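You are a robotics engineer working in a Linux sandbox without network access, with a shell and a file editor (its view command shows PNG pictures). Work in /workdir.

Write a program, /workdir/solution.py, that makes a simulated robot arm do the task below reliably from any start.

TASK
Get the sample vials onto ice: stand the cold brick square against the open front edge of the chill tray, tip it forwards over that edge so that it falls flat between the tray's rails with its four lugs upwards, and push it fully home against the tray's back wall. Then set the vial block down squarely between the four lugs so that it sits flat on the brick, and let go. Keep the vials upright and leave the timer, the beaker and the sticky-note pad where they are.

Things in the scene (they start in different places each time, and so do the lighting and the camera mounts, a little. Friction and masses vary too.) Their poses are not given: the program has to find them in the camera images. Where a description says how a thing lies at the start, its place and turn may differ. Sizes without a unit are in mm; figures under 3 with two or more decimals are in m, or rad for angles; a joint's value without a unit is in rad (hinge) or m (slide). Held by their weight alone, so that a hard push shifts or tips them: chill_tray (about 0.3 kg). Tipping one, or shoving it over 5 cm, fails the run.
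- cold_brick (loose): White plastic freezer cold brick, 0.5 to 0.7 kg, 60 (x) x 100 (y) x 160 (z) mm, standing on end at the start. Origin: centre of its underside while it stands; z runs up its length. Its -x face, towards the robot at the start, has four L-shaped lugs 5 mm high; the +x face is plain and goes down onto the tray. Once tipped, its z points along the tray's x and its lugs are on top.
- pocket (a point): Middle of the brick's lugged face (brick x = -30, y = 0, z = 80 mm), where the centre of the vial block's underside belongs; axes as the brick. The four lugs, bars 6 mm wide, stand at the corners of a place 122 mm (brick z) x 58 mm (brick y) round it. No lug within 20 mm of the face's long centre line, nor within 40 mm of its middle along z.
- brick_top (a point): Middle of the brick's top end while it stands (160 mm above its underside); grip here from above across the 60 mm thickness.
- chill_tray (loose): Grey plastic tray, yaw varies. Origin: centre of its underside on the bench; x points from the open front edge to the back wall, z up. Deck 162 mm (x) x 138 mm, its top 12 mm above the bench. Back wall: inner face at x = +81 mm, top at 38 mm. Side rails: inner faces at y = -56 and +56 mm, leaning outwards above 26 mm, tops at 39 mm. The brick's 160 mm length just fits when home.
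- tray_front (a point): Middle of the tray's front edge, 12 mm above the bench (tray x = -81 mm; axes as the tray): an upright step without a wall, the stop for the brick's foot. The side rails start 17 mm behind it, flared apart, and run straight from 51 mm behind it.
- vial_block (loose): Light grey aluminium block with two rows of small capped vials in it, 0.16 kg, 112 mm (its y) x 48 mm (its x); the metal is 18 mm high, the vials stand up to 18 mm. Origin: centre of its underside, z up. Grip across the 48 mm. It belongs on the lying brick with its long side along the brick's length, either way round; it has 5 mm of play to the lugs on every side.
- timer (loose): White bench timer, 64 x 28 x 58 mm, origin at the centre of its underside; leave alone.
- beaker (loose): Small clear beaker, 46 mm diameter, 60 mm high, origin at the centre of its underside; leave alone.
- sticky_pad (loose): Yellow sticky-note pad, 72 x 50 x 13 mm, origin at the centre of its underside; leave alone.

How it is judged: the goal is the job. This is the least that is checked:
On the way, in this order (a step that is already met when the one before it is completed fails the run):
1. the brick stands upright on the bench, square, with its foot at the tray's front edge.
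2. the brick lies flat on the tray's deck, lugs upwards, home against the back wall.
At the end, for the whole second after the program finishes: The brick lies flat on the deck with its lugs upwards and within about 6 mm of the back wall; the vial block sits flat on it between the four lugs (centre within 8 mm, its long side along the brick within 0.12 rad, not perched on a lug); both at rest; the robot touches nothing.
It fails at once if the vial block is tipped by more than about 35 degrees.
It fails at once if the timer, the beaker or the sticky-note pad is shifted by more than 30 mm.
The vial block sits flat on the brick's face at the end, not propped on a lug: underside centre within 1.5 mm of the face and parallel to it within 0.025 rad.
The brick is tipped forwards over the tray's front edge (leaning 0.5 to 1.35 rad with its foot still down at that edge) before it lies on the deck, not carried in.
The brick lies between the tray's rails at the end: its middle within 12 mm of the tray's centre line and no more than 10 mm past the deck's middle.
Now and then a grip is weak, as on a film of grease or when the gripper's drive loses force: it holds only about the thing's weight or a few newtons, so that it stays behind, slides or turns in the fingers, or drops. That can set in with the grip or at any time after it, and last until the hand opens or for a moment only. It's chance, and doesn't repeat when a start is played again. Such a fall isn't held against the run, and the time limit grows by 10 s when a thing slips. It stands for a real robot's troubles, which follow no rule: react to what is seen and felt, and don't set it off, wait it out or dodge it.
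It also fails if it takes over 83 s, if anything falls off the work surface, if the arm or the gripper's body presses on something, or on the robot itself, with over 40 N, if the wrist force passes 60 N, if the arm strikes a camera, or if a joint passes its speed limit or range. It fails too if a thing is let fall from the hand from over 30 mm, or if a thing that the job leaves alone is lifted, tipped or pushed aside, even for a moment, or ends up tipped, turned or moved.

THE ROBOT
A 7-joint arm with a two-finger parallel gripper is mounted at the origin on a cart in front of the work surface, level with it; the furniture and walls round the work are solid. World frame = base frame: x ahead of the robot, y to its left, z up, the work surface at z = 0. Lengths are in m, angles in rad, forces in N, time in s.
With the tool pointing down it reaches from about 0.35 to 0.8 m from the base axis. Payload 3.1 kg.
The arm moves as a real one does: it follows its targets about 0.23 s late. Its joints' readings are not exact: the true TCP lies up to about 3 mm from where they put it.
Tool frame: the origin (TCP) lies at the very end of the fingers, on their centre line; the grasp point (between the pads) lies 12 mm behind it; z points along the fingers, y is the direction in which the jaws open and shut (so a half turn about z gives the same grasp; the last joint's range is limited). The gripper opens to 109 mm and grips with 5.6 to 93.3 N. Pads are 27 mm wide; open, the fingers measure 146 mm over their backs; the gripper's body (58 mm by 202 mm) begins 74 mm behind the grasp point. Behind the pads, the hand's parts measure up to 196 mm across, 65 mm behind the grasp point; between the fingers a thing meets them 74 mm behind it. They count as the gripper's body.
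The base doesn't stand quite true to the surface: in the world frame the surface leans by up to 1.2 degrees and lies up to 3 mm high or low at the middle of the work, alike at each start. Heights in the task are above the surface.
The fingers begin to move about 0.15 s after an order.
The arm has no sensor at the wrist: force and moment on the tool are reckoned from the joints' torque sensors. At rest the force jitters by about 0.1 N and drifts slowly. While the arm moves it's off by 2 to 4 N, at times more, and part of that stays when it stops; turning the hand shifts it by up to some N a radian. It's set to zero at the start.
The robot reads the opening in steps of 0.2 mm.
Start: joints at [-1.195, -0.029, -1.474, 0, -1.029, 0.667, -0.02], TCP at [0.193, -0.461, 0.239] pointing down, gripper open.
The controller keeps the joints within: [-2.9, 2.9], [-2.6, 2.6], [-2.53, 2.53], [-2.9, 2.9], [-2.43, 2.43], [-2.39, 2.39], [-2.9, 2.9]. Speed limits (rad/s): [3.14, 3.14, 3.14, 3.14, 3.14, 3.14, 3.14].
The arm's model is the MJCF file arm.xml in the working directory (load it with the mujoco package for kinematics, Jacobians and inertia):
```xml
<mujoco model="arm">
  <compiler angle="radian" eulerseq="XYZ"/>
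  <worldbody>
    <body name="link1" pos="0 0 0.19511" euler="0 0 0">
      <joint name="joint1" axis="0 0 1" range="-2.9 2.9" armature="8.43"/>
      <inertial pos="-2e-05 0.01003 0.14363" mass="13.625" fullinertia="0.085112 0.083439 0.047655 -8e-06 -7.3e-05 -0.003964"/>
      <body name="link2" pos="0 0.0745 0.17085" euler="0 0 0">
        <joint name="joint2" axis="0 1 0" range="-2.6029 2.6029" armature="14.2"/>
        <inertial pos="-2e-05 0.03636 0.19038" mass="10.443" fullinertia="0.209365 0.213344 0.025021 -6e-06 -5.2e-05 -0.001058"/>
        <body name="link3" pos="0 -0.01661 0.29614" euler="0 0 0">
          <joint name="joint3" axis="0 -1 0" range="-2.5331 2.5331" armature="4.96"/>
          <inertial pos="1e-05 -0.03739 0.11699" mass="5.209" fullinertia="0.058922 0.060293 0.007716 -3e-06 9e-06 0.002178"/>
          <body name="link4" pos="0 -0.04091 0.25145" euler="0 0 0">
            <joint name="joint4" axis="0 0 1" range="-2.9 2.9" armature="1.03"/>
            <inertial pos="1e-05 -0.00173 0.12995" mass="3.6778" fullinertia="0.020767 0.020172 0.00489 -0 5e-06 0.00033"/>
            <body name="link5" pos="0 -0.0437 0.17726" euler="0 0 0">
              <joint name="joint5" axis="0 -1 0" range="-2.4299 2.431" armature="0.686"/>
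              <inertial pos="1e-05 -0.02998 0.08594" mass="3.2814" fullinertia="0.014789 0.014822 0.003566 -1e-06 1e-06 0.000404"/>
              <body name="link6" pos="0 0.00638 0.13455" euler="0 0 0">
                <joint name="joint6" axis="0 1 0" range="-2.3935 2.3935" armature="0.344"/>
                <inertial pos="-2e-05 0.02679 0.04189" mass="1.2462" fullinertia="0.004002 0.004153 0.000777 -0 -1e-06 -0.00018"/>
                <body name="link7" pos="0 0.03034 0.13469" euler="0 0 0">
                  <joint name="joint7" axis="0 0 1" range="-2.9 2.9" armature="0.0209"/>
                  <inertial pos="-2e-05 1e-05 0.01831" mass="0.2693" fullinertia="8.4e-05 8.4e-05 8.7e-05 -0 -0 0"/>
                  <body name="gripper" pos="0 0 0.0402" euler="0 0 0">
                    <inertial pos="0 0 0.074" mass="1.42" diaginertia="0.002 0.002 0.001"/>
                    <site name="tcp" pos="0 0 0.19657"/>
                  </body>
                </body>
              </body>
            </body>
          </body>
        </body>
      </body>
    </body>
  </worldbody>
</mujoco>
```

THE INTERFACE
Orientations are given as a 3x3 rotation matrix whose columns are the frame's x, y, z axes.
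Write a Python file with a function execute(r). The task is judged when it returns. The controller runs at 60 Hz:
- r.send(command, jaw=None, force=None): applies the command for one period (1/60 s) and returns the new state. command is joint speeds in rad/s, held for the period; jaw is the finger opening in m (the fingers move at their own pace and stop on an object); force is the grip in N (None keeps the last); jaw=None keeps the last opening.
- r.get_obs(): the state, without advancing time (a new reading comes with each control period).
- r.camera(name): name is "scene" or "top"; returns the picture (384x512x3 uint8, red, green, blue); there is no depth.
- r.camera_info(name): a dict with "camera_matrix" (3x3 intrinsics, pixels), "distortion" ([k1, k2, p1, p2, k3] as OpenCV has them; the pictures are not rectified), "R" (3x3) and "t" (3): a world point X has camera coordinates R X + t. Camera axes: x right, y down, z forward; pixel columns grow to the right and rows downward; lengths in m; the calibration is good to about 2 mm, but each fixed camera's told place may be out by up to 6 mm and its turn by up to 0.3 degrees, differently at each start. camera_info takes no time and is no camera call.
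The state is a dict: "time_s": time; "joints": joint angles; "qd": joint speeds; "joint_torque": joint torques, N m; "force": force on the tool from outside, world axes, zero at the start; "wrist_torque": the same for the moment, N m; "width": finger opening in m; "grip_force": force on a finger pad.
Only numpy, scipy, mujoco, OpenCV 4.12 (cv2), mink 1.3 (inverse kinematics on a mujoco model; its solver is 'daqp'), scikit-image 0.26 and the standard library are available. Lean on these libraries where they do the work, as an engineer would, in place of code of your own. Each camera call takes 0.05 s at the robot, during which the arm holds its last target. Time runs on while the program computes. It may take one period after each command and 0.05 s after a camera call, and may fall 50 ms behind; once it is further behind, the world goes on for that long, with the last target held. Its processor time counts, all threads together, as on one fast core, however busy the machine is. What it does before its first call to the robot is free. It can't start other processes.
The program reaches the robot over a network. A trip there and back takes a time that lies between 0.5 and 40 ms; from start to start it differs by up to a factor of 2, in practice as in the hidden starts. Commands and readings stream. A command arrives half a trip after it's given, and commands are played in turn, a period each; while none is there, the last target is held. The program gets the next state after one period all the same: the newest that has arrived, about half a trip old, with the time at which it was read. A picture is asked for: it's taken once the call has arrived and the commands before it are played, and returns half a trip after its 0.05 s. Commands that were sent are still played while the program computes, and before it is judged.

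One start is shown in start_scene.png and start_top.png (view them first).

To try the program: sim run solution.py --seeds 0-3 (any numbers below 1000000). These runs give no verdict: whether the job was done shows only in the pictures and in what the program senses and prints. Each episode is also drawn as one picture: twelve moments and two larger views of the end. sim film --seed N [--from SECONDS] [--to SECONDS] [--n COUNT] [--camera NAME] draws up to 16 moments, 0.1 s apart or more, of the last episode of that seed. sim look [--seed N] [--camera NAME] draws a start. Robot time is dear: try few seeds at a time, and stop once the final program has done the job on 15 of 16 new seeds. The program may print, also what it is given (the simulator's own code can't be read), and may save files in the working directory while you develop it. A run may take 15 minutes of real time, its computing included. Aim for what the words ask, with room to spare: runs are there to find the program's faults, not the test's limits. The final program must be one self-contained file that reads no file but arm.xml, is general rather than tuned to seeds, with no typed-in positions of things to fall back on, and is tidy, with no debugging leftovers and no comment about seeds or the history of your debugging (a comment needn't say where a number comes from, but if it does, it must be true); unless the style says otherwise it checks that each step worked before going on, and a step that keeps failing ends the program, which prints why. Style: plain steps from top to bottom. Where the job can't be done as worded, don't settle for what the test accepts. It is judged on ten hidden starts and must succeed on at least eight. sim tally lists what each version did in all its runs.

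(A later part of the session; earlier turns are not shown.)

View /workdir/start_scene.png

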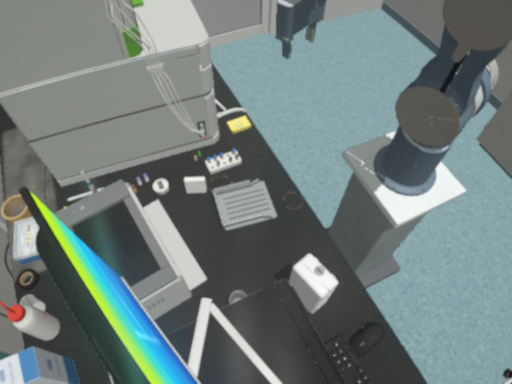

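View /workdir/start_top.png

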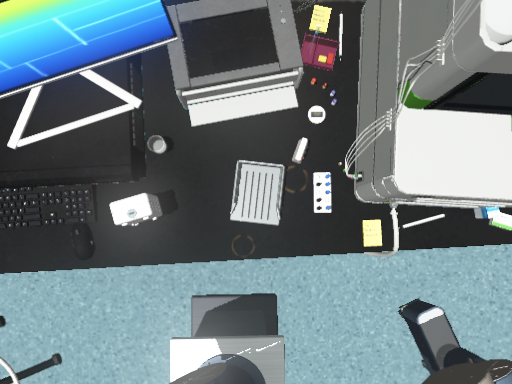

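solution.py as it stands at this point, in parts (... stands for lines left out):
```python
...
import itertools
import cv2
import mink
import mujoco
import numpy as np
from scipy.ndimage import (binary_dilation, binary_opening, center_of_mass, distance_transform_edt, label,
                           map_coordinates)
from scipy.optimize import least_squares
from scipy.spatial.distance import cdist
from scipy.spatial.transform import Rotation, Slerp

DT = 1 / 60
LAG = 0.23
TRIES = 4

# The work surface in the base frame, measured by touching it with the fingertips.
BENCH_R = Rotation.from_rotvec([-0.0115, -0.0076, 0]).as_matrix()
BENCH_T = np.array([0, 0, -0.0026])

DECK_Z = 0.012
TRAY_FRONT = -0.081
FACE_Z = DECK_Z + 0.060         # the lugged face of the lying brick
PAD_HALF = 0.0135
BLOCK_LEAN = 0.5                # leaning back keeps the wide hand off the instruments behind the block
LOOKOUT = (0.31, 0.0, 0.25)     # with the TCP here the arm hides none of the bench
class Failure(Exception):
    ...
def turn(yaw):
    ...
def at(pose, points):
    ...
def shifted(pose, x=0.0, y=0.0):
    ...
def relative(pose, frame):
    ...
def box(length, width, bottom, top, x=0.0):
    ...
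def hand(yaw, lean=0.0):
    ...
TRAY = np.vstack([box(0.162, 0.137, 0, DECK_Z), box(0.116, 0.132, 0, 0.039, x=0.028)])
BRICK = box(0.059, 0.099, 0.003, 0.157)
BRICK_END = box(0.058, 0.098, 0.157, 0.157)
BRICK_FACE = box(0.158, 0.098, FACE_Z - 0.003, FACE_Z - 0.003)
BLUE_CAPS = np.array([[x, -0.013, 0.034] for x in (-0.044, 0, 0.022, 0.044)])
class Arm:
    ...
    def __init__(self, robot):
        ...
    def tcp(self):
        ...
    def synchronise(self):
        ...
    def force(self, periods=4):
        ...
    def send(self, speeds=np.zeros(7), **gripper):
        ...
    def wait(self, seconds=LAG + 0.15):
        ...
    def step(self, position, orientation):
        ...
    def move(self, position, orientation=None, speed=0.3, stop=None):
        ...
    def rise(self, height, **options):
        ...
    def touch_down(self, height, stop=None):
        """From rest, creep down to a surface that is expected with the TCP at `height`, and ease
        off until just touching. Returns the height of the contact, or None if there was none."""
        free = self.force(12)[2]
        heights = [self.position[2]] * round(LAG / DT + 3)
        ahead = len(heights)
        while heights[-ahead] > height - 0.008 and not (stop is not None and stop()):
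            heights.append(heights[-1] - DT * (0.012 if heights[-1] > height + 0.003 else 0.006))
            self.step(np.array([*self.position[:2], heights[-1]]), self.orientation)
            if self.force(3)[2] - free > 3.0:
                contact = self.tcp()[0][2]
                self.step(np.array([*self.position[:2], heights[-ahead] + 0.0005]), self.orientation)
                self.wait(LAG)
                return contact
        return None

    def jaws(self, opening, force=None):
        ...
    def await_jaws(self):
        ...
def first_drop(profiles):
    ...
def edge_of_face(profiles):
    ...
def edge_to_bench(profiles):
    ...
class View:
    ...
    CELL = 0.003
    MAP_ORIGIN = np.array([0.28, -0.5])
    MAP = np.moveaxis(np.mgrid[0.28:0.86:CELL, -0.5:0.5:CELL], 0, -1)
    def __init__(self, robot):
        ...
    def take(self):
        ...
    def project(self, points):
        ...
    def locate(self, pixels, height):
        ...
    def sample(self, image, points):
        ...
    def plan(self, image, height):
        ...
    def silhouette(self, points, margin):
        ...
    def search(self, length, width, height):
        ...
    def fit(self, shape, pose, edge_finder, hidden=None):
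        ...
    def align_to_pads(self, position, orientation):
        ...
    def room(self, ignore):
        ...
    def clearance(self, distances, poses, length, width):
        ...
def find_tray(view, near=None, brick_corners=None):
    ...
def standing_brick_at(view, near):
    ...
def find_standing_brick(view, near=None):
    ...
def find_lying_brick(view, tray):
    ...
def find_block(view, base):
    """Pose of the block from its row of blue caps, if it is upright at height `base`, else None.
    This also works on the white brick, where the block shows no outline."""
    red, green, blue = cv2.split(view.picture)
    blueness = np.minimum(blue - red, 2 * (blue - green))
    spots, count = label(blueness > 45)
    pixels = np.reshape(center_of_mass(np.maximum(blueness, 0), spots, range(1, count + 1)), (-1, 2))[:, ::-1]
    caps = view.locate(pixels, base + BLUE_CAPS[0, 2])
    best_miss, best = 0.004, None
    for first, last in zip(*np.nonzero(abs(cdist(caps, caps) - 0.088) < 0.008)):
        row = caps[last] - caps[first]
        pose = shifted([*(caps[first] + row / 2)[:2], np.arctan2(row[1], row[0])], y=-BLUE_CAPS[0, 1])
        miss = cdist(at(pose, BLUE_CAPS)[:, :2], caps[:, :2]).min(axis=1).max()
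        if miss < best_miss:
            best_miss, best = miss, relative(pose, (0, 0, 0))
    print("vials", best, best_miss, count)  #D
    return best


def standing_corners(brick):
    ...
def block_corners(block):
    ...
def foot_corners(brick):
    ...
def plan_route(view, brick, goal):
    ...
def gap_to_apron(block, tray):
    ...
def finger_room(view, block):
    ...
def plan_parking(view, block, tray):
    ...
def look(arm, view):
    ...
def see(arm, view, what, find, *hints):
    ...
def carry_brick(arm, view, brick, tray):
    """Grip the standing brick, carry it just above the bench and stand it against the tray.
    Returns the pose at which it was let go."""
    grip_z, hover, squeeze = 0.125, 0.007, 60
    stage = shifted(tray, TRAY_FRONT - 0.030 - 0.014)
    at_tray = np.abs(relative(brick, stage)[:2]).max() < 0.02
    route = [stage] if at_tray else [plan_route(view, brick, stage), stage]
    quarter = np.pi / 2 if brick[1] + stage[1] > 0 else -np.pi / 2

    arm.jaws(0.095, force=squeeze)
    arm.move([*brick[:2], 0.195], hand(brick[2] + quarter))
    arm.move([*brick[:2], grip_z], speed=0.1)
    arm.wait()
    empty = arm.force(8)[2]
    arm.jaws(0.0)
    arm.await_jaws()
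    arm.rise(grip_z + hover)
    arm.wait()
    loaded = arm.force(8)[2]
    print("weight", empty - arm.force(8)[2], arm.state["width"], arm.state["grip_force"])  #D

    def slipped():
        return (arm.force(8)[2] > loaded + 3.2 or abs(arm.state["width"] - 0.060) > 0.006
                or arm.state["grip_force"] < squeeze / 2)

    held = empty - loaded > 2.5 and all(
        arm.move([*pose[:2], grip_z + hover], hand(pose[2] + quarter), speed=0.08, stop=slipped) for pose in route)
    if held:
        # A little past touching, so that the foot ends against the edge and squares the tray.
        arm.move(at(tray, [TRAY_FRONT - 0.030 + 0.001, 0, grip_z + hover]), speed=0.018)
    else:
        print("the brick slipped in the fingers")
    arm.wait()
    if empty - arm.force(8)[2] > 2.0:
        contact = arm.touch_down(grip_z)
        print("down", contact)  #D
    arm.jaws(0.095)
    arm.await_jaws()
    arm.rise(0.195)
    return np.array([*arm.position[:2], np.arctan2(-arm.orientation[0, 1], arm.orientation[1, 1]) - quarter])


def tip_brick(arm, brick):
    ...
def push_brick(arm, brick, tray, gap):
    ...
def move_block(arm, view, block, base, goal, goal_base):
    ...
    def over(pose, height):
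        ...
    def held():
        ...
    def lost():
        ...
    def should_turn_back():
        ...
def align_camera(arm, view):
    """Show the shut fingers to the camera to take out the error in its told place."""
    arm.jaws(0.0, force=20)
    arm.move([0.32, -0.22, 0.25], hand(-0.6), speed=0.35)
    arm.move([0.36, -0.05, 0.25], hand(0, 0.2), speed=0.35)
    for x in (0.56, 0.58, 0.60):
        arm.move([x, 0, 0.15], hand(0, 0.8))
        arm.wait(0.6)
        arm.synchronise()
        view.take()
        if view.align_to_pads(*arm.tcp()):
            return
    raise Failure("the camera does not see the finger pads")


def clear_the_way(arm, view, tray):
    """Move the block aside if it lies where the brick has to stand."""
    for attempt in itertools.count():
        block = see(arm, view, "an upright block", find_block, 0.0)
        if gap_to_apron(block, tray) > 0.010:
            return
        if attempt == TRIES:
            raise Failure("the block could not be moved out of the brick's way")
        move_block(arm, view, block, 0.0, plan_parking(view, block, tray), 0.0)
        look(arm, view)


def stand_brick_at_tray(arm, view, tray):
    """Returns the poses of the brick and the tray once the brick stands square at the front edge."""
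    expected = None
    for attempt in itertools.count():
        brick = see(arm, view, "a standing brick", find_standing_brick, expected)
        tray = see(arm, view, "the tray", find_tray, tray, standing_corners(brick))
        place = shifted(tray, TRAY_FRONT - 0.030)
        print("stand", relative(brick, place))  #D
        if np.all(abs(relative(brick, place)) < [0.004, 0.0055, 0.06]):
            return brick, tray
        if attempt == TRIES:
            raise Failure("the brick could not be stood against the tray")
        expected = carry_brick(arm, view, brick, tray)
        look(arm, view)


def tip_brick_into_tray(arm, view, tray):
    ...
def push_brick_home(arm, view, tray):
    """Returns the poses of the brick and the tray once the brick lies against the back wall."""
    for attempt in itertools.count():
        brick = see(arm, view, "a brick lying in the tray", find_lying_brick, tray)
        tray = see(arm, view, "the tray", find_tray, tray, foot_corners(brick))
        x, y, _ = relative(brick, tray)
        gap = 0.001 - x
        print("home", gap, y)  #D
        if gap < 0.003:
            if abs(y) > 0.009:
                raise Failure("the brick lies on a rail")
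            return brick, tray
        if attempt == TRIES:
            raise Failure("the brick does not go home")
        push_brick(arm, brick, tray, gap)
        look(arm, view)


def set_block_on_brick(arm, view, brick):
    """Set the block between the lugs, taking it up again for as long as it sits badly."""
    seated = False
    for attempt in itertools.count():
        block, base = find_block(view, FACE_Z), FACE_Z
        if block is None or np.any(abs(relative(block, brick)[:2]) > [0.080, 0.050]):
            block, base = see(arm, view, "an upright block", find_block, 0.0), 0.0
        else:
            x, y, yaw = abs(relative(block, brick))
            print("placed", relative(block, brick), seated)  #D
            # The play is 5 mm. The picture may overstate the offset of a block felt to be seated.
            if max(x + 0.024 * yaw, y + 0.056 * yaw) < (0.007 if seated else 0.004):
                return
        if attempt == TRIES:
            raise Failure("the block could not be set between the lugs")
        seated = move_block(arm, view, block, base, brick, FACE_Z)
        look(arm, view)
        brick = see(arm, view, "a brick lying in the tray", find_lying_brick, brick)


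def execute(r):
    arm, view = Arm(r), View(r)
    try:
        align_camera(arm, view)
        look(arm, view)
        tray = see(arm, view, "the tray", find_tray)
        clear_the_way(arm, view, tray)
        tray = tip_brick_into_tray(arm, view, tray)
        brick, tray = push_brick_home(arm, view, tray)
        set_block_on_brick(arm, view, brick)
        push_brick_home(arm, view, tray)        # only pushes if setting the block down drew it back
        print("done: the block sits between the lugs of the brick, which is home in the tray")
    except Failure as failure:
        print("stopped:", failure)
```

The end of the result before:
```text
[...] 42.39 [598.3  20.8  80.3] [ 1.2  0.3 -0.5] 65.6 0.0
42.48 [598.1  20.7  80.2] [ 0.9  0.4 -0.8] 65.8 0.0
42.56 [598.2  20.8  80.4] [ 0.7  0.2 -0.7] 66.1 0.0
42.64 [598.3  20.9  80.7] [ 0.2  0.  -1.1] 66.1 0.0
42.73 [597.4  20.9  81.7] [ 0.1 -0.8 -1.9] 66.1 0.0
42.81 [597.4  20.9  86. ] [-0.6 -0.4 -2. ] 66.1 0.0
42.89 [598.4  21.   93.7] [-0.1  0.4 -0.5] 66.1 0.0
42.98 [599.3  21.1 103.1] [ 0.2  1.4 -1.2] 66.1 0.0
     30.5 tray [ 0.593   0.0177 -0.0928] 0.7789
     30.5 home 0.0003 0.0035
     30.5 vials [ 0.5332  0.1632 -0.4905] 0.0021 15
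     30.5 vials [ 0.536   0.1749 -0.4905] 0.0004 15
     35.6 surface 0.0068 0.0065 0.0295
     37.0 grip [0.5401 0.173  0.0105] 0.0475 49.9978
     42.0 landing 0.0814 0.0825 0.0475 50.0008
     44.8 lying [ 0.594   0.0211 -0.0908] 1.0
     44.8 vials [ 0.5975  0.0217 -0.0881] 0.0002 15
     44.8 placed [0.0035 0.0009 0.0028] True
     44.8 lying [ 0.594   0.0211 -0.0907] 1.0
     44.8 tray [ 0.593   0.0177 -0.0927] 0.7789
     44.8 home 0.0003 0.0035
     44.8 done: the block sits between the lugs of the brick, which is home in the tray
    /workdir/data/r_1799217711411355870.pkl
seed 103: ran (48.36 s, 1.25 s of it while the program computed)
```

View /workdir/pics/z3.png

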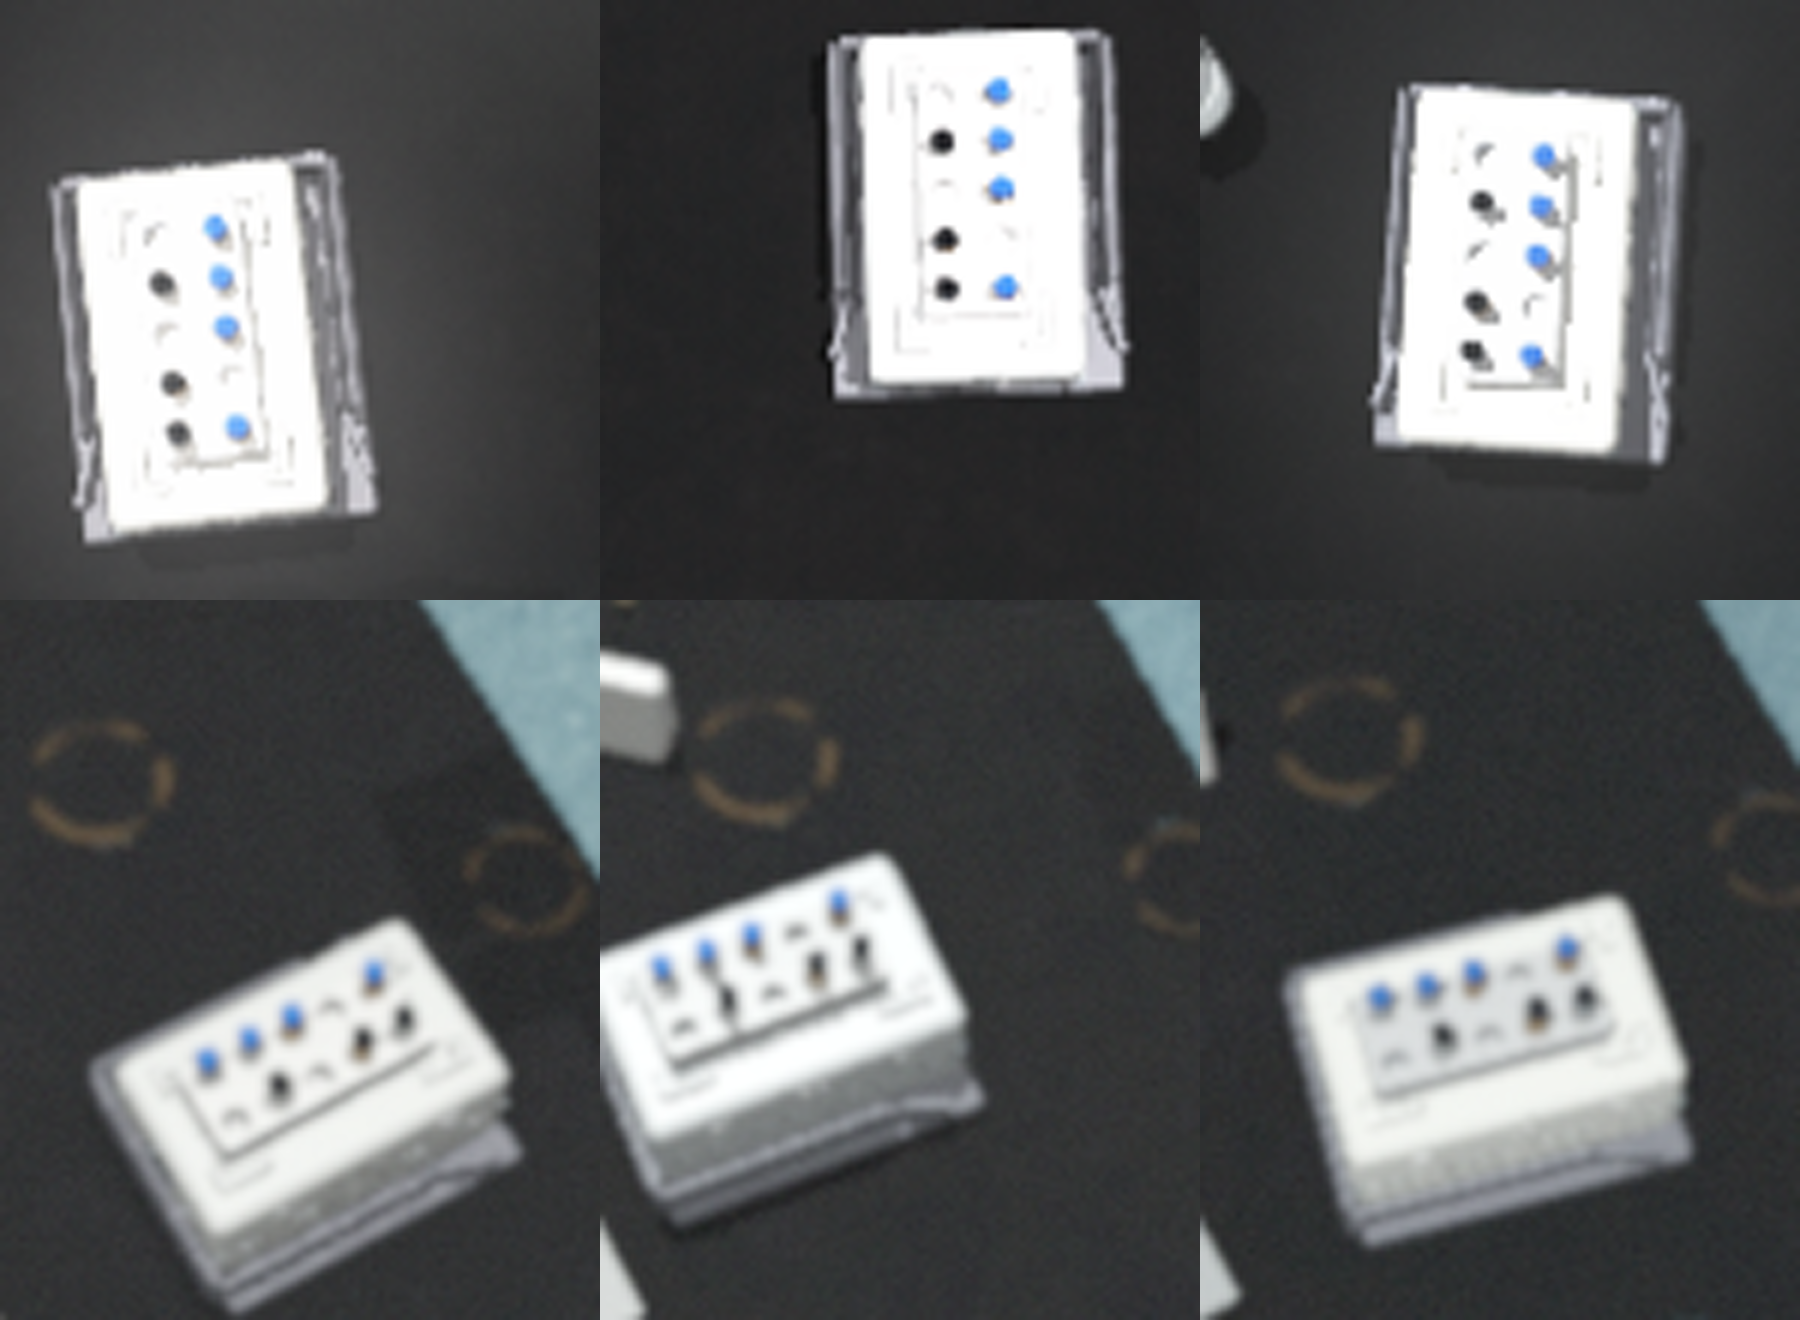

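```bash
cd /workdir; cp solution.py dev/solution_debug.py; python - <<'E'
s=open('solution.py').read()
def rep(a,b):
    global s
    assert a in s,a
    s=s.replace(a,b)
s=''.join(l for l in s.splitlines(True) if not l.rstrip().endswith('#D'))
rep("[-0.0115, -0.0076, 0]","[-0.0095, -0.0076, 0]")
rep("arm.move([x, 0, 0.15], hand(0, 0.8))","arm.move([x, 0, 0.18], hand(0, 0.8))")
rep("        contact = arm.touch_down(grip_z)","        arm.touch_down(grip_z)")
rep("held = empty - loaded > 2.5 and","held = empty - loaded > 2.0 and")
rep("self.force(3)[2] - free > 3.0","self.force(3)[2] - free > 3.5")
rep('''    pixels = np.reshape(center_of_mass(np.maximum(blueness, 0), spots, range(1, count + 1)), (-1, 2))[:, ::-1]
''','''    if count < len(BLUE_CAPS):
        return None
    pixels = np.array(center_of_mass(blueness, spots, range(1, count + 1)))[:, ::-1]
''')
rep("        seated = move_block(arm, view, block, base, brick, FACE_Z)","        # Aim a little short: the arm gives forwards as the block lands.\n        seated = move_block(arm, view, block, base, shifted(brick, -0.001), FACE_Z)")
rep('''        if np.all(abs(relative(brick, place)) < [0.004, 0.0055, 0.06]):
''','''        error = relative(brick, place)
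        if np.all(abs(error) < [0.004, 0.0055, 0.06]):
            print("the brick stands at the tray's front edge:", describe(error))
''')
rep('''                raise Failure("the brick lies on a rail")
''','''                raise Failure("the brick lies on a rail")
            print(f"the brick is home: {gap * 1000:.1f} mm from the wall, {y * 1000:.1f} mm off the centre line")
''')
rep('''            x, y, yaw = abs(relative(block, brick))
''','''            error = relative(block, brick)
            x, y, yaw = abs(error)
''')
rep('''(0.007 if seated else 0.004):
''','''(0.007 if seated else 0.004):
                print("the block sits between the lugs:", describe(error))
''')
rep('''        move_block(arm, view, block, 0.0, plan_parking''','''        print("the block is in the brick's way: moving it aside")
        move_block(arm, view, block, 0.0, plan_parking''')
rep('print("done: the block sits between the lugs of the brick, which is home in the tray")','print("done")')
rep('''def box(''','''def describe(error):
    return f"off by {error[0] * 1000:.1f} mm along, {error[1] * 1000:.1f} mm across, {error[2]:.3f} rad"


def box(''')
open('solution.py','w').write(s)
E
cat solution.py; awk 'length>120' solution.py
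```

```text
"""Tip the cold brick into the chill tray and set the vial block between its lugs.

All places are in the bench frame (z = 0 on the work surface). A pose is (x, y, yaw).
The yaw of the block and of the lying brick is that of their long side.
"""
import itertools

import cv2
import mink
import mujoco
import numpy as np
from scipy.ndimage import (binary_dilation, binary_opening, center_of_mass, distance_transform_edt, label,
                           map_coordinates)
from scipy.optimize import least_squares
from scipy.spatial.distance import cdist
from scipy.spatial.transform import Rotation, Slerp

DT = 1 / 60
LAG = 0.23
TRIES = 4

# The work surface in the base frame, measured by touching it with the fingertips.
BENCH_R = Rotation.from_rotvec([-0.0095, -0.0076, 0]).as_matrix()
BENCH_T = np.array([0, 0, -0.0026])

DECK_Z = 0.012
TRAY_FRONT = -0.081
FACE_Z = DECK_Z + 0.060         # the lugged face of the lying brick
PAD_HALF = 0.0135
BLOCK_LEAN = 0.5                # leaning back keeps the wide hand off the instruments behind the block
LOOKOUT = (0.31, 0.0, 0.25)     # with the TCP here the arm hides none of the bench


class Failure(Exception):
    """A step that cannot be done; the message says why."""


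# ---------------------------------------------------------------- geometry

def turn(yaw):
    c, s = np.cos(yaw), np.sin(yaw)
    return np.array([[c, -s, 0], [s, c, 0], [0, 0, 1]])


def at(pose, points):
    """Points given in the frame of a pose, in the bench frame."""
    return np.asarray(points, float) @ turn(pose[2]).T + [pose[0], pose[1], 0]


def shifted(pose, x=0.0, y=0.0):
    return np.array([*at(pose, [x, y, 0])[:2], pose[2]])


def relative(pose, frame):
    """A pose as seen from another one, with the yaw taken either way round."""
    x, y, _ = np.array([pose[0] - frame[0], pose[1] - frame[1], 0]) @ turn(frame[2])
    return np.array([x, y, (pose[2] - frame[2] + np.pi / 2) % np.pi - np.pi / 2])


def describe(error):
    return f"off by {error[0] * 1000:.1f} mm along, {error[1] * 1000:.1f} mm across, {error[2]:.3f} rad"


def box(length, width, bottom, top, x=0.0):
    return np.array(list(itertools.product(
        (x - length / 2, x + length / 2), (-width / 2, width / 2), (bottom, top))))


def hand(yaw, lean=0.0):
    """Tool orientation: jaws across the direction yaw, fingers down and `lean` towards it."""
    return Rotation.from_euler("ZY", [yaw, np.pi - lean]).as_matrix()


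# Shapes as the camera sees them. The brick's edges are rounded, so its faces look a little small.
TRAY = np.vstack([box(0.162, 0.137, 0, DECK_Z), box(0.116, 0.132, 0, 0.039, x=0.028)])
BRICK = box(0.059, 0.099, 0.003, 0.157)
BRICK_END = box(0.058, 0.098, 0.157, 0.157)
BRICK_FACE = box(0.158, 0.098, FACE_Z - 0.003, FACE_Z - 0.003)
BLUE_CAPS = np.array([[x, -0.013, 0.034] for x in (-0.044, 0, 0.022, 0.044)])


# ---------------------------------------------------------------- arm

class Arm:
    """Straight-line TCP moves on top of the joint speed interface."""

    def __init__(self, robot):
        self.model = mujoco.MjModel.from_xml_path("arm.xml")
        self.target = mink.Configuration(self.model)
        self.reading = mink.Configuration(self.model)
        self.tcp_task = mink.FrameTask("tcp", "site", position_cost=1.0, orientation_cost=0.5)
        self.posture_task = mink.PostureTask(self.model, 0.003 * np.array([0, 1, 1, 3, 1, 1, 0]), gain=0.04)
        self.limits = [mink.ConfigurationLimit(self.model, min_distance_from_limits=0.1)]
        self.robot = robot
        self.state = robot.get_obs()
        self.forces = [self.state["force"]]
        self.posture_task.set_target(self.state["joints"])
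        self.synchronise()

    def tcp(self):
        """Measured position and orientation of the TCP."""
        self.reading.update(self.state["joints"])
        frame = self.reading.get_transform_frame_to_world("tcp", "site")
        return (frame.translation() - BENCH_T) @ BENCH_R, BENCH_R.T @ frame.rotation().as_matrix()

    def synchronise(self):
        """Take the joints of the resting arm as the target that commands add to."""
        self.target.update(self.state["joints"])
        self.position, self.orientation = self.tcp()

    def force(self, periods=4):
        return np.mean(self.forces[-periods:], axis=0)

    def send(self, speeds=np.zeros(7), **gripper):
        self.state = self.robot.send(speeds, **gripper)
        self.forces.append(self.state["force"])

    def wait(self, seconds=LAG + 0.15):
        for _ in range(round(seconds / DT)):
            self.send()

    def step(self, position, orientation):
        self.position, self.orientation = position, orientation
        self.tcp_task.set_target(mink.SE3.from_rotation_and_translation(
            mink.SO3.from_matrix(BENCH_R @ orientation), BENCH_R @ position + BENCH_T))
        speeds = mink.solve_ik(self.target, [self.tcp_task, self.posture_task], DT, "daqp",
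                               damping=1e-7, limits=self.limits)
        speeds /= max(1.0, np.abs(speeds).max() / 2.4)
        self.target.integrate_inplace(speeds, DT)
        self.send(speeds)

    def move(self, position, orientation=None, speed=0.3, stop=None):
        """Move smoothly at a mean speed. Returns False if stop() cut the move short."""
        start, goal = self.position, np.asarray(position, float)
        ends = Rotation.from_matrix([self.orientation, self.orientation if orientation is None else orientation])
        distance = np.linalg.norm(goal - start)
        seconds = max(distance / speed, np.sqrt(6 * distance / 1.0), (ends[0].inv() * ends[1]).magnitude() / 1.2, 0.2)
        u = np.linspace(0, 1, round(seconds / DT) + 1)[1:]
        shares = (1 - np.cos(np.pi * u)) / 2
        for share, rotation in zip(shares, Slerp([0, 1], ends)(shares).as_matrix()):
            self.step(start + share * (goal - start), rotation)
            if stop is not None and stop():
                return False
        return True

    def rise(self, height, **options):
        return self.move([*self.position[:2], max(height, self.position[2])], **options)

    def touch_down(self, height, stop=None):
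        """From rest, creep down to a surface that is expected with the TCP at `height`, and ease
        off until just touching. Returns the height of the contact, or None if there was none."""
        free = self.force(12)[2]
        heights = [self.position[2]] * round(LAG / DT + 3)
        ahead = len(heights)
        while heights[-ahead] > height - 0.008 and not (stop is not None and stop()):
            heights.append(heights[-1] - DT * (0.012 if heights[-1] > height + 0.003 else 0.006))
            self.step(np.array([*self.position[:2], heights[-1]]), self.orientation)
            if self.force(3)[2] - free > 3.5:
                contact = self.tcp()[0][2]
                self.step(np.array([*self.position[:2], heights[-ahead] + 0.0005]), self.orientation)
                self.wait(LAG)
                return contact
        return None

    def jaws(self, opening, force=None):
        """Order an opening without waiting for it."""
        self.send(jaw=opening, force=force)

    def await_jaws(self):
        """Wait until the fingers stand still and return their opening."""
        self.wait(0.25)
        for _ in range(20):
            before = self.state["width"]
            self.wait(0.1)
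            if abs(self.state["width"] - before) < 0.0005:
                break
        return self.state["width"]


# ---------------------------------------------------------------- camera

def first_drop(profiles):
    """Where each profile first drops from an even level, and whether it does."""
    samples = np.arange(profiles.shape[1])
    level = profiles[:, :3].mean(axis=1, keepdims=True)
    lower = profiles < level - 10
    slope = np.where(samples <= lower.argmax(axis=1)[:, None] + 6, profiles, np.inf)
    low = slope.min(axis=1, keepdims=True)
    share = np.clip((profiles - low) / (level - low + 1e-9), 0, 1)
    index = (share * (samples <= slope.argmin(axis=1)[:, None])).sum(axis=1) - 0.5
    return index, lower.any(axis=1) & (np.ptp(profiles[:, :3], axis=1) < 10)


def edge_of_face(profiles):
    """Where each outward brightness profile leaves a bright, even face."""
    index, found = first_drop(profiles)
    return index, found & (profiles[:, 0] > 120)


def edge_to_bench(profiles):
    """Where each outward brightness profile reaches the dark, even bench."""
    index, found = first_drop(-profiles[:, ::-1])
    return profiles.shape[1] - 1 - index, found & (profiles[:, -1] < 0.7 * profiles.max(axis=1))


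class View:
    """The top camera and its latest picture."""

    CELL = 0.003
    MAP_ORIGIN = np.array([0.28, -0.5])
    MAP = np.moveaxis(np.mgrid[0.28:0.86:CELL, -0.5:0.5:CELL], 0, -1)

    def __init__(self, robot):
        info = robot.camera_info("top")
        self.robot = robot
        self.K, self.k1 = info["camera_matrix"], info["distortion"][0]
        self.R, self.t = info["R"] @ BENCH_R, info["R"] @ BENCH_T + info["t"]

    def take(self):
        self.picture = self.robot.camera("top").astype(np.float32)
        self.grey = self.picture.min(axis=2)
        self.contrast = cv2.morphologyEx(self.grey, cv2.MORPH_TOPHAT, np.ones((91, 91)))
        red, green, blue = cv2.split(self.picture)
        self.floor = np.minimum(green, blue) - red > 0.13 * green + 3
        self.neutral = np.ptp(self.picture, axis=2) < 0.25 * self.picture.max(axis=2)

    def project(self, points):
        p = np.asarray(points) @ self.R.T + self.t
        xy = p[..., :2] / p[..., 2:]
        return xy * (1 + self.k1 * (xy ** 2).sum(-1, keepdims=True)) * np.diag(self.K)[:2] + self.K[:2, 2]

    def locate(self, pixels, height):
        """The points at a given height that are seen at the pixels."""
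        xy = cv2.undistortPoints(np.float64(pixels)[:, None].copy(), self.K, np.array([self.k1, 0, 0, 0]))[:, 0]
        rays = np.column_stack([xy, np.ones(len(xy))]) @ self.R
        lens = -self.R.T @ self.t
        return lens + rays * (height - lens[2]) / rays[:, 2:]

    def sample(self, image, points):
        uv = self.project(points).astype(np.float32)
        return cv2.remap(np.float32(image), uv[..., 0], uv[..., 1], cv2.INTER_LINEAR)

    def plan(self, image, height):
        """An image redrawn on the map, true for things at the given height."""
        return self.sample(image, np.dstack([self.MAP, np.full(self.MAP.shape[:2], height)]))

    def silhouette(self, points, margin):
        """Mask of the convex hull of some points, grown by a margin in pixels."""
        mask = np.zeros(self.grey.shape, np.uint8)
        cv2.fillConvexPoly(mask, cv2.convexHull(np.int32(self.project(points).round())), 1)
        return cv2.dilate(mask, np.ones((2 * margin + 1, 2 * margin + 1), np.uint8)) > 0

    def search(self, length, width, height):
        """Rough pose of the light, colourless rectangle whose four sides show best."""
        layers = np.dstack([self.plan(self.grey, height), self.plan((self.contrast > 30) & self.neutral, height)])
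        a, b = round(length / 2 / self.CELL), round(width / 2 / self.CELL)
        size = max(layers.shape)
        best_score, best = -np.inf, None
        for yaw in np.arange(-1.5, 1.55, 0.075):
            to_map = turn(yaw)[:2]
            to_map[:, 2] = np.array(layers.shape[:2]) / 2 - to_map[:, :2] @ [size / 2, size / 2]
            grey, light = cv2.split(cv2.warpAffine(layers, to_map[::-1][:, [1, 0, 2]], (size, size),
                                                   flags=cv2.INTER_LINEAR | cv2.WARP_INVERSE_MAP))
            score = 0
            for axis, half, side in ((0, a, (2 * b + 1, 1)), (1, b, (1, 2 * a + 1))):
                rise = (np.roll(grey, -1, axis) - np.roll(grey, 1, axis)) / 30
                for sign in (1, -1):
                    score += np.roll(cv2.blur(np.clip(sign * rise, 0, 1), side), sign * half, axis)
            score *= cv2.blur(light, (2 * b - 1, 2 * a - 1)) ** 2
            if score.max() > best_score:
                cell = to_map @ [*np.unravel_index(score.argmax(), score.shape), 1]
                best_score, best = score.max(), np.array([*(self.MAP_ORIGIN + cell * self.CELL), yaw])
        return best

    def fit(self, shape, pose, edge_finder, hidden=None):
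        """Refine a pose so that the outline of a convex shape lies on the picture's edges.
        Also returns the share of the outline that was matched."""
        for reach in (5.0, 3.5, 3.0):
            uv = self.project(at(pose, shape))
            hull = cv2.convexHull(np.float32(uv), returnPoints=False)[:, 0]
            points, normals = [], []
            for i, j in zip(hull, np.roll(hull, -1)):
                side = uv[j] - uv[i]
                length = np.linalg.norm(side)
                for along in np.arange(2.5, length - 2.5):
                    points.append(shape[i] + (shape[j] - shape[i]) * along / length)
                    normals.append([side[1] / length, -side[0] / length])
            points, normals = np.array(points), np.array(normals)
            expected = self.project(at(pose, points))
            steps = np.arange(-reach, reach + 0.01, 0.25)
            probes = expected[:, None] + normals[:, None] * steps[:, None]
            index, usable = edge_finder(map_coordinates(self.grey, probes.T[::-1], order=1).T)
            edges = expected + normals * (0.25 * index - reach)[:, None]
            if hidden is not None:
                usable &= ~map_coordinates(hidden, expected.T[::-1], order=0)
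            if usable.sum() < 20:
                return pose, 0.0
            result = least_squares(
                lambda p: ((edges - self.project(at(p, points))) * normals).sum(1)[usable],
                pose, loss="cauchy", f_scale=0.5, x_scale=[0.002, 0.002, 0.03], xtol=1e-4, ftol=1e-4)
            pose = result.x
        return pose, np.sum(abs(result.fun) < 0.8) / len(points)

    def align_to_pads(self, position, orientation):
        """Shift the camera so that it sees the shut green pads where the arm has them."""
        cell, span = 0.0004, 0.024
        along, across = np.mgrid[-0.024 - span:0.008 + span:cell, -0.016 - span:0.016 + span:cell]
        side = position + np.dstack([np.full_like(along, -PAD_HALF), across, along]) @ orientation.T
        greenness = self.sample(self.picture[..., 1] - self.picture[..., 2], side)
        n = round(span / cell)
        along, across = along[n:-n, n:-n], across[n:-n, n:-n]
        pattern = np.where(along < 0, np.where(abs(across) < 0.009, 1.0, -0.5), 0.0)
        scores = cv2.matchTemplate(greenness, cv2.GaussianBlur(np.float32(pattern), (0, 0), 3), cv2.TM_CCOEFF_NORMED)
        _, score, _, (column, row) = cv2.minMaxLoc(scores)
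        tip = position + orientation @ [-PAD_HALF, 0, 0]
        seen = tip + orientation @ [0, (column - n) * cell, (row - n) * cell]
        shift = self.locate(self.project([seen]), tip[2])[0] - tip
        if score < 0.6:
            return False
< truncated lines 320-374 >
...ock(view, base):
    """Pose of the block from its row of blue caps, if it is upright at height `base`, else None.
    This also works on the white brick, where the block shows no outline."""
    red, green, blue = cv2.split(view.picture)
    blueness = np.minimum(blue - red, 2 * (blue - green))
    spots, count = label(blueness > 45)
    if count < len(BLUE_CAPS):
        return None
    pixels = np.array(center_of_mass(blueness, spots, range(1, count + 1)))[:, ::-1]
    caps = view.locate(pixels, base + BLUE_CAPS[0, 2])
    best_miss, best = 0.004, None
    for first, last in zip(*np.nonzero(abs(cdist(caps, caps) - 0.088) < 0.008)):
        row = caps[last] - caps[first]
        pose = shifted([*(caps[first] + row / 2)[:2], np.arctan2(row[1], row[0])], y=-BLUE_CAPS[0, 1])
        miss = cdist(at(pose, BLUE_CAPS)[:, :2], caps[:, :2]).min(axis=1).max()
        if miss < best_miss:
            best_miss, best = miss, relative(pose, (0, 0, 0))
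    return best


def standing_corners(brick):
    return at(brick, box(0.070, 0.100, 0, 0.160))


def block_corners(block):
    return at(block, box(0.112, 0.048, 0, 0.036))


def foot_corners(brick):
    """The half of the lying brick that covers the tray's front edge."""
    return at(brick, box(0.080, 0.100, DECK_Z, FACE_Z, x=-0.040))


# ---------------------------------------------------------------- planning

def plan_route(view, brick, goal):
    """Via pose for a short way along the bench that keeps the brick clear of everything."""
    things, edge = view.room(view.silhouette(standing_corners(brick), 3))
    share = np.linspace(0, 1, 12)[:, None, None]
    offsets = np.mgrid[-0.15:0.061:0.015, -0.18:0.181:0.03].reshape(2, -1).T
    vias = np.array([[*((brick + goal)[:2] / 2 + offset), yaw]
                     for offset in offsets for yaw in ((brick[2] + goal[2]) / 2, goal[2])])
    poses = np.concatenate([brick + share * (vias - brick), vias + share * (goal - vias)])
    gaps = view.clearance(things, poses, 0.064, 0.100)
    support = view.clearance(edge, poses, 0, 0)
    legs = np.linalg.norm([(vias - brick)[:, :2], (goal - vias)[:, :2]], axis=2)
    stretch = np.repeat(legs, len(share), axis=0)
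    crowding = 20 * np.maximum(0.014 - gaps, 0) + 10 * np.maximum(0.015 - support, 0)
    best = (stretch * (1 + 10 * crowding)).sum(axis=0).argmin()
    away_from_start = np.linalg.norm((poses[:, best] - brick)[:, :2], axis=1) > 0.02
    if np.any(gaps[away_from_start, best] < 0.001):
        raise Failure("there is no free way for the brick to the tray")
    return vias[best]


def gap_to_apron(block, tray):
    """Distance from the block to the patch before the tray that the brick and the fingers need."""
    outline = np.mgrid[-0.056:0.057:0.008, -0.024:0.025:0.008, 0:1].reshape(3, -1).T
    x, y, _ = at(relative(block, tray), outline).T
    return np.hypot(np.maximum(abs(x - TRAY_FRONT + 0.045) - 0.045, 0), np.maximum(abs(y) - 0.050, 0)).min()


def finger_room(view, block):
    """The room left round the fingers when they only just straddle the block on the bench."""
    things, _ = view.room(view.silhouette(block_corners(block), 3))
    return view.clearance(things, block, 0.044, 0.093)


def plan_parking(view, block, tray):
    """The nearest free place for the block that is well off the patch before the tray."""
    things, edge = view.room(view.silhouette(block_corners(block), 3))
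    shifts = sorted(np.mgrid[-0.12:0.121:0.01, -0.15:0.151:0.01].reshape(2, -1).T, key=np.linalg.norm)
    for shift in shifts:
        pose = block + [*shift, 0]
        if (gap_to_apron(pose, tray) > 0.025 and view.clearance(edge, pose, 0.112, 0.048) > 0.005
                and view.clearance(things, pose, 0.112, 0.048) > 0.012
                and view.clearance(things, pose, 0.030, 0.104) > 0.005):
            return pose
    raise Failure("the block is in the brick's way and there is no room to move it")


# ---------------------------------------------------------------- actions

def look(arm, view):
    """Draw the hand back from the bench and take a picture."""
    arm.move(LOOKOUT, hand(0))
    arm.wait(LAG)
    view.take()


def see(arm, view, what, find, *hints):
    """Find a thing in the latest picture. As the arm's shadow can spoil that, look again with
    the arm off to either side before giving up."""
    found = find(view, *hints)
    for side in (-1, 1):
        if found is None:
            arm.move([0.20, 0.32 * side, 0.25], hand(side))
            arm.wait(LAG)
            view.take()
            arm.move(LOOKOUT, hand(0))
            found = find(view, *hints)
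    if found is None:
        raise Failure(f"{what} is not to be seen")
    return found


def carry_brick(arm, view, brick, tray):
    """Grip the standing brick, carry it just above the bench and stand it against the tray.
    Returns the pose at which it was let go."""
    grip_z, hover, squeeze = 0.125, 0.007, 60
    stage = shifted(tray, TRAY_FRONT - 0.030 - 0.014)
    at_tray = np.abs(relative(brick, stage)[:2]).max() < 0.02
    route = [stage] if at_tray else [plan_route(view, brick, stage), stage]
    quarter = np.pi / 2 if brick[1] + stage[1] > 0 else -np.pi / 2

    arm.jaws(0.095, force=squeeze)
    arm.move([*brick[:2], 0.195], hand(brick[2] + quarter))
    arm.move([*brick[:2], grip_z], speed=0.1)
    arm.wait()
    empty = arm.force(8)[2]
    arm.jaws(0.0)
    arm.await_jaws()
    arm.rise(grip_z + hover)
    arm.wait()
    loaded = arm.force(8)[2]

    def slipped():
        return (arm.force(8)[2] > loaded + 3.2 or abs(arm.state["width"] - 0.060) > 0.006
                or arm.state["grip_force"] < squeeze / 2)

    held = empty - loaded > 2.0 and all(
        arm.move([*pose[:2], grip_z + hover], hand(pose[2] + quarter), speed=0.08, stop=slipped) for pose in route)
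    if held:
        # A little past touching, so that the foot ends against the edge and squares the tray.
        arm.move(at(tray, [TRAY_FRONT - 0.030 + 0.001, 0, grip_z + hover]), speed=0.018)
    else:
        print("the brick slipped in the fingers")
    arm.wait()
    if empty - arm.force(8)[2] > 2.0:
        arm.touch_down(grip_z)
    arm.jaws(0.095)
    arm.await_jaws()
    arm.rise(0.195)
    return np.array([*arm.position[:2], np.arctan2(-arm.orientation[0, 1], arm.orientation[1, 1]) - quarter])


def tip_brick(arm, brick):
    """Push the top of the lugged face forwards until the brick topples."""
    height, touch = 0.148, -0.030 - PAD_HALF
    arm.jaws(0.0, force=20)
    arm.move(at(brick, [touch - 0.018, 0, 0.20]), hand(brick[2]))
    arm.move(at(brick, [touch - 0.018, 0, height]), speed=0.12)
    arm.move(at(brick, [touch + 0.075, 0, height]), speed=0.04)
    arm.wait(0.6)


def push_brick(arm, brick, tray, gap):
    """Push the lying brick's foot along the tray with two fingers, a little further than the gap."""
    height, touch = 0.035, -0.080 - PAD_HALF
    line = np.array([brick[0], brick[1], tray[2]])
    arm.jaws(0.045)
    arm.move(at(line, [touch - 0.014, 0, 0.10]), hand(tray[2]))
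    arm.move(at(line, [touch - 0.014, 0, height]), speed=0.08)
    arm.wait(LAG)
    free = arm.force(8)
    arm.move(at(line, [touch + gap + 0.003, 0, height]), speed=0.02,
             stop=lambda: np.linalg.norm(arm.force() - free) > 15)
    arm.wait()
    arm.move(at(line, [touch + gap - 0.015, 0, height]))
    arm.rise(0.10)


def move_block(arm, view, block, base, goal, goal_base):
    """Take the block from a surface at height `base` and set it down on one at `goal_base`.
    Returns whether it was felt to land at just that height."""
    squeeze, play = 50, 0.003
    corner = PAD_HALF * np.sin(BLOCK_LEAN)      # how far the leaning pads reach below the TCP
    clear_z = FACE_Z + 0.065
    spare = finger_room(view, block) if base == 0 else np.inf
    opening = np.clip(0.056 + 2 * spare, 0.056, 0.066)

    def over(pose, height):
        return at(pose, [0.005, 0, height]), hand(pose[2], BLOCK_LEAN)

    def held():
        return abs(arm.state["width"] - 0.048) < 0.004 and arm.state["grip_force"] > squeeze / 2

    def lost():
        return arm.state["width"] < 0.025

    def should_turn_back():
        x, y, _ = relative([*arm.position[:2], 0], goal)
        return not held() and (abs(x) > 0.150 or abs(y) > 0.120)

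    # Find the surface with the open fingers, from above the rails if they are close.
    arm.jaws(opening, force=squeeze)
    arm.move(*over(block, clear_z))
    start = 0.022 if spare > 0.005 else 0.044
    arm.move(*over(block, base + corner + start), speed=0.12)
    arm.wait()
    surface = arm.touch_down(base + corner)
    if surface is None or surface > base + corner + 0.008:
        print("the fingers did not reach the surface beside the block")
        arm.rise(clear_z, speed=0.08)
        return False

    # Grip the metal with the pads just clear of the surface.
    for _ in range(2):
        arm.rise(arm.position[2] + surface + play - arm.tcp()[0][2])
        arm.wait(LAG)
    arm.jaws(0.0)
    arm.await_jaws()
    grip_z = arm.tcp()[0][2]

    # Carry it. If the grip fails before the block is over the tray, it goes back to where it was.
    carry_z = grip_z - base + FACE_Z + 0.022
    carried = (held() and arm.rise(carry_z, speed=0.1, stop=lambda: not held())
               and arm.move(*over(goal, carry_z), speed=0.2, stop=should_turn_back))
    landing_z = grip_z + goal_base - base if carried else grip_z
    if not carried and not lost():
        arm.move(*over(block, arm.position[2]), speed=0.2)
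    if arm.position[2] > landing_z + 0.026 and not lost():
        arm.move([*arm.position[:2], landing_z + 0.022], speed=0.1)
    arm.wait()

    # Set it down and let go.
    landing = arm.touch_down(landing_z, stop=lost)
    seated = carried and held() and landing is not None and abs(landing - landing_z) < 0.0025
    if not (carried and held()):
        print("the block slipped in the fingers")
        arm.rise(arm.position[2] + 0.002)
        arm.wait(LAG)
    if not lost():
        arm.jaws(opening)
        arm.await_jaws()
    arm.rise(clear_z, speed=0.08)
    return seated


# ---------------------------------------------------------------- the job

def align_camera(arm, view):
    """Show the shut fingers to the camera to take out the error in its told place."""
    arm.jaws(0.0, force=20)
    arm.move([0.32, -0.22, 0.25], hand(-0.6), speed=0.35)
    arm.move([0.36, -0.05, 0.25], hand(0, 0.2), speed=0.35)
    for x in (0.56, 0.58, 0.60):
        arm.move([x, 0, 0.18], hand(0, 0.8))
        arm.wait(0.6)
        arm.synchronise()
        view.take()
        if view.align_to_pads(*arm.tcp()):
            return
    raise Failure("the camera does not see the finger pads")


def clear_the_way(arm, view, tray):
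    """Move the block aside if it lies where the brick has to stand."""
    for attempt in itertools.count():
        block = see(arm, view, "an upright block", find_block, 0.0)
        if gap_to_apron(block, tray) > 0.010:
            return
        if attempt == TRIES:
            raise Failure("the block could not be moved out of the brick's way")
        print("the block is in the brick's way: moving it aside")
        move_block(arm, view, block, 0.0, plan_parking(view, block, tray), 0.0)
        look(arm, view)


def stand_brick_at_tray(arm, view, tray):
    """Returns the poses of the brick and the tray once the brick stands square at the front edge."""
    expected = None
    for attempt in itertools.count():
        brick = see(arm, view, "a standing brick", find_standing_brick, expected)
        tray = see(arm, view, "the tray", find_tray, tray, standing_corners(brick))
        place = shifted(tray, TRAY_FRONT - 0.030)
        error = relative(brick, place)
        if np.all(abs(error) < [0.004, 0.0055, 0.06]):
            print("the brick stands at the tray's front edge:", describe(error))
            return brick, tray
        if attempt == TRIES:
            raise Failure("the brick could not be stood against the tray")
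        expected = carry_brick(arm, view, brick, tray)
        look(arm, view)


def tip_brick_into_tray(arm, view, tray):
    """Stand the brick at the tray and topple it. Returns the tray's pose before the fall."""
    for _ in range(TRIES):
        brick, tray = stand_brick_at_tray(arm, view, tray)
        tip_brick(arm, brick)
        look(arm, view)
        if standing_brick_at(view, brick) is None:
            return tray
    raise Failure("the brick does not topple")


def push_brick_home(arm, view, tray):
    """Returns the poses of the brick and the tray once the brick lies against the back wall."""
    for attempt in itertools.count():
        brick = see(arm, view, "a brick lying in the tray", find_lying_brick, tray)
        tray = see(arm, view, "the tray", find_tray, tray, foot_corners(brick))
        x, y, _ = relative(brick, tray)
        gap = 0.001 - x
        if gap < 0.003:
            if abs(y) > 0.009:
                raise Failure("the brick lies on a rail")
            print(f"the brick is home: {gap * 1000:.1f} mm from the wall, {y * 1000:.1f} mm off the centre line")
            return brick, tray
        if attempt == TRIES:
            raise Failure("the brick does not go home")
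        push_brick(arm, brick, tray, gap)
        look(arm, view)


def set_block_on_brick(arm, view, brick):
    """Set the block between the lugs, taking it up again for as long as it sits badly."""
    seated = False
    for attempt in itertools.count():
        block, base = find_block(view, FACE_Z), FACE_Z
        if block is None or np.any(abs(relative(block, brick)[:2]) > [0.080, 0.050]):
            block, base = see(arm, view, "an upright block", find_block, 0.0), 0.0
        else:
            error = relative(block, brick)
            x, y, yaw = abs(error)
            # The play is 5 mm. The picture may overstate the offset of a block felt to be seated.
            if max(x + 0.024 * yaw, y + 0.056 * yaw) < (0.007 if seated else 0.004):
                print("the block sits between the lugs:", describe(error))
                return
        if attempt == TRIES:
            raise Failure("the block could not be set between the lugs")
        # Aim a little short: the arm gives forwards as the block lands.
        seated = move_block(arm, view, block, base, shifted(brick, -0.001), FACE_Z)
        look(arm, view)
        brick = see(arm, view, "a brick lying in the tray", find_lying_brick, brick)


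def execute(r):
    arm, view = Arm(r), View(r)
    try:
        align_camera(arm, view)
        look(arm, view)
        tray = see(arm, view, "the tray", find_tray)
        clear_the_way(arm, view, tray)
        tray = tip_brick_into_tray(arm, view, tray)
        brick, tray = push_brick_home(arm, view, tray)
        set_block_on_brick(arm, view, brick)
        push_brick_home(arm, view, tray)        # only pushes if setting the block down drew it back
        print("done")
    except Failure as failure:
        print("stopped:", failure)
```

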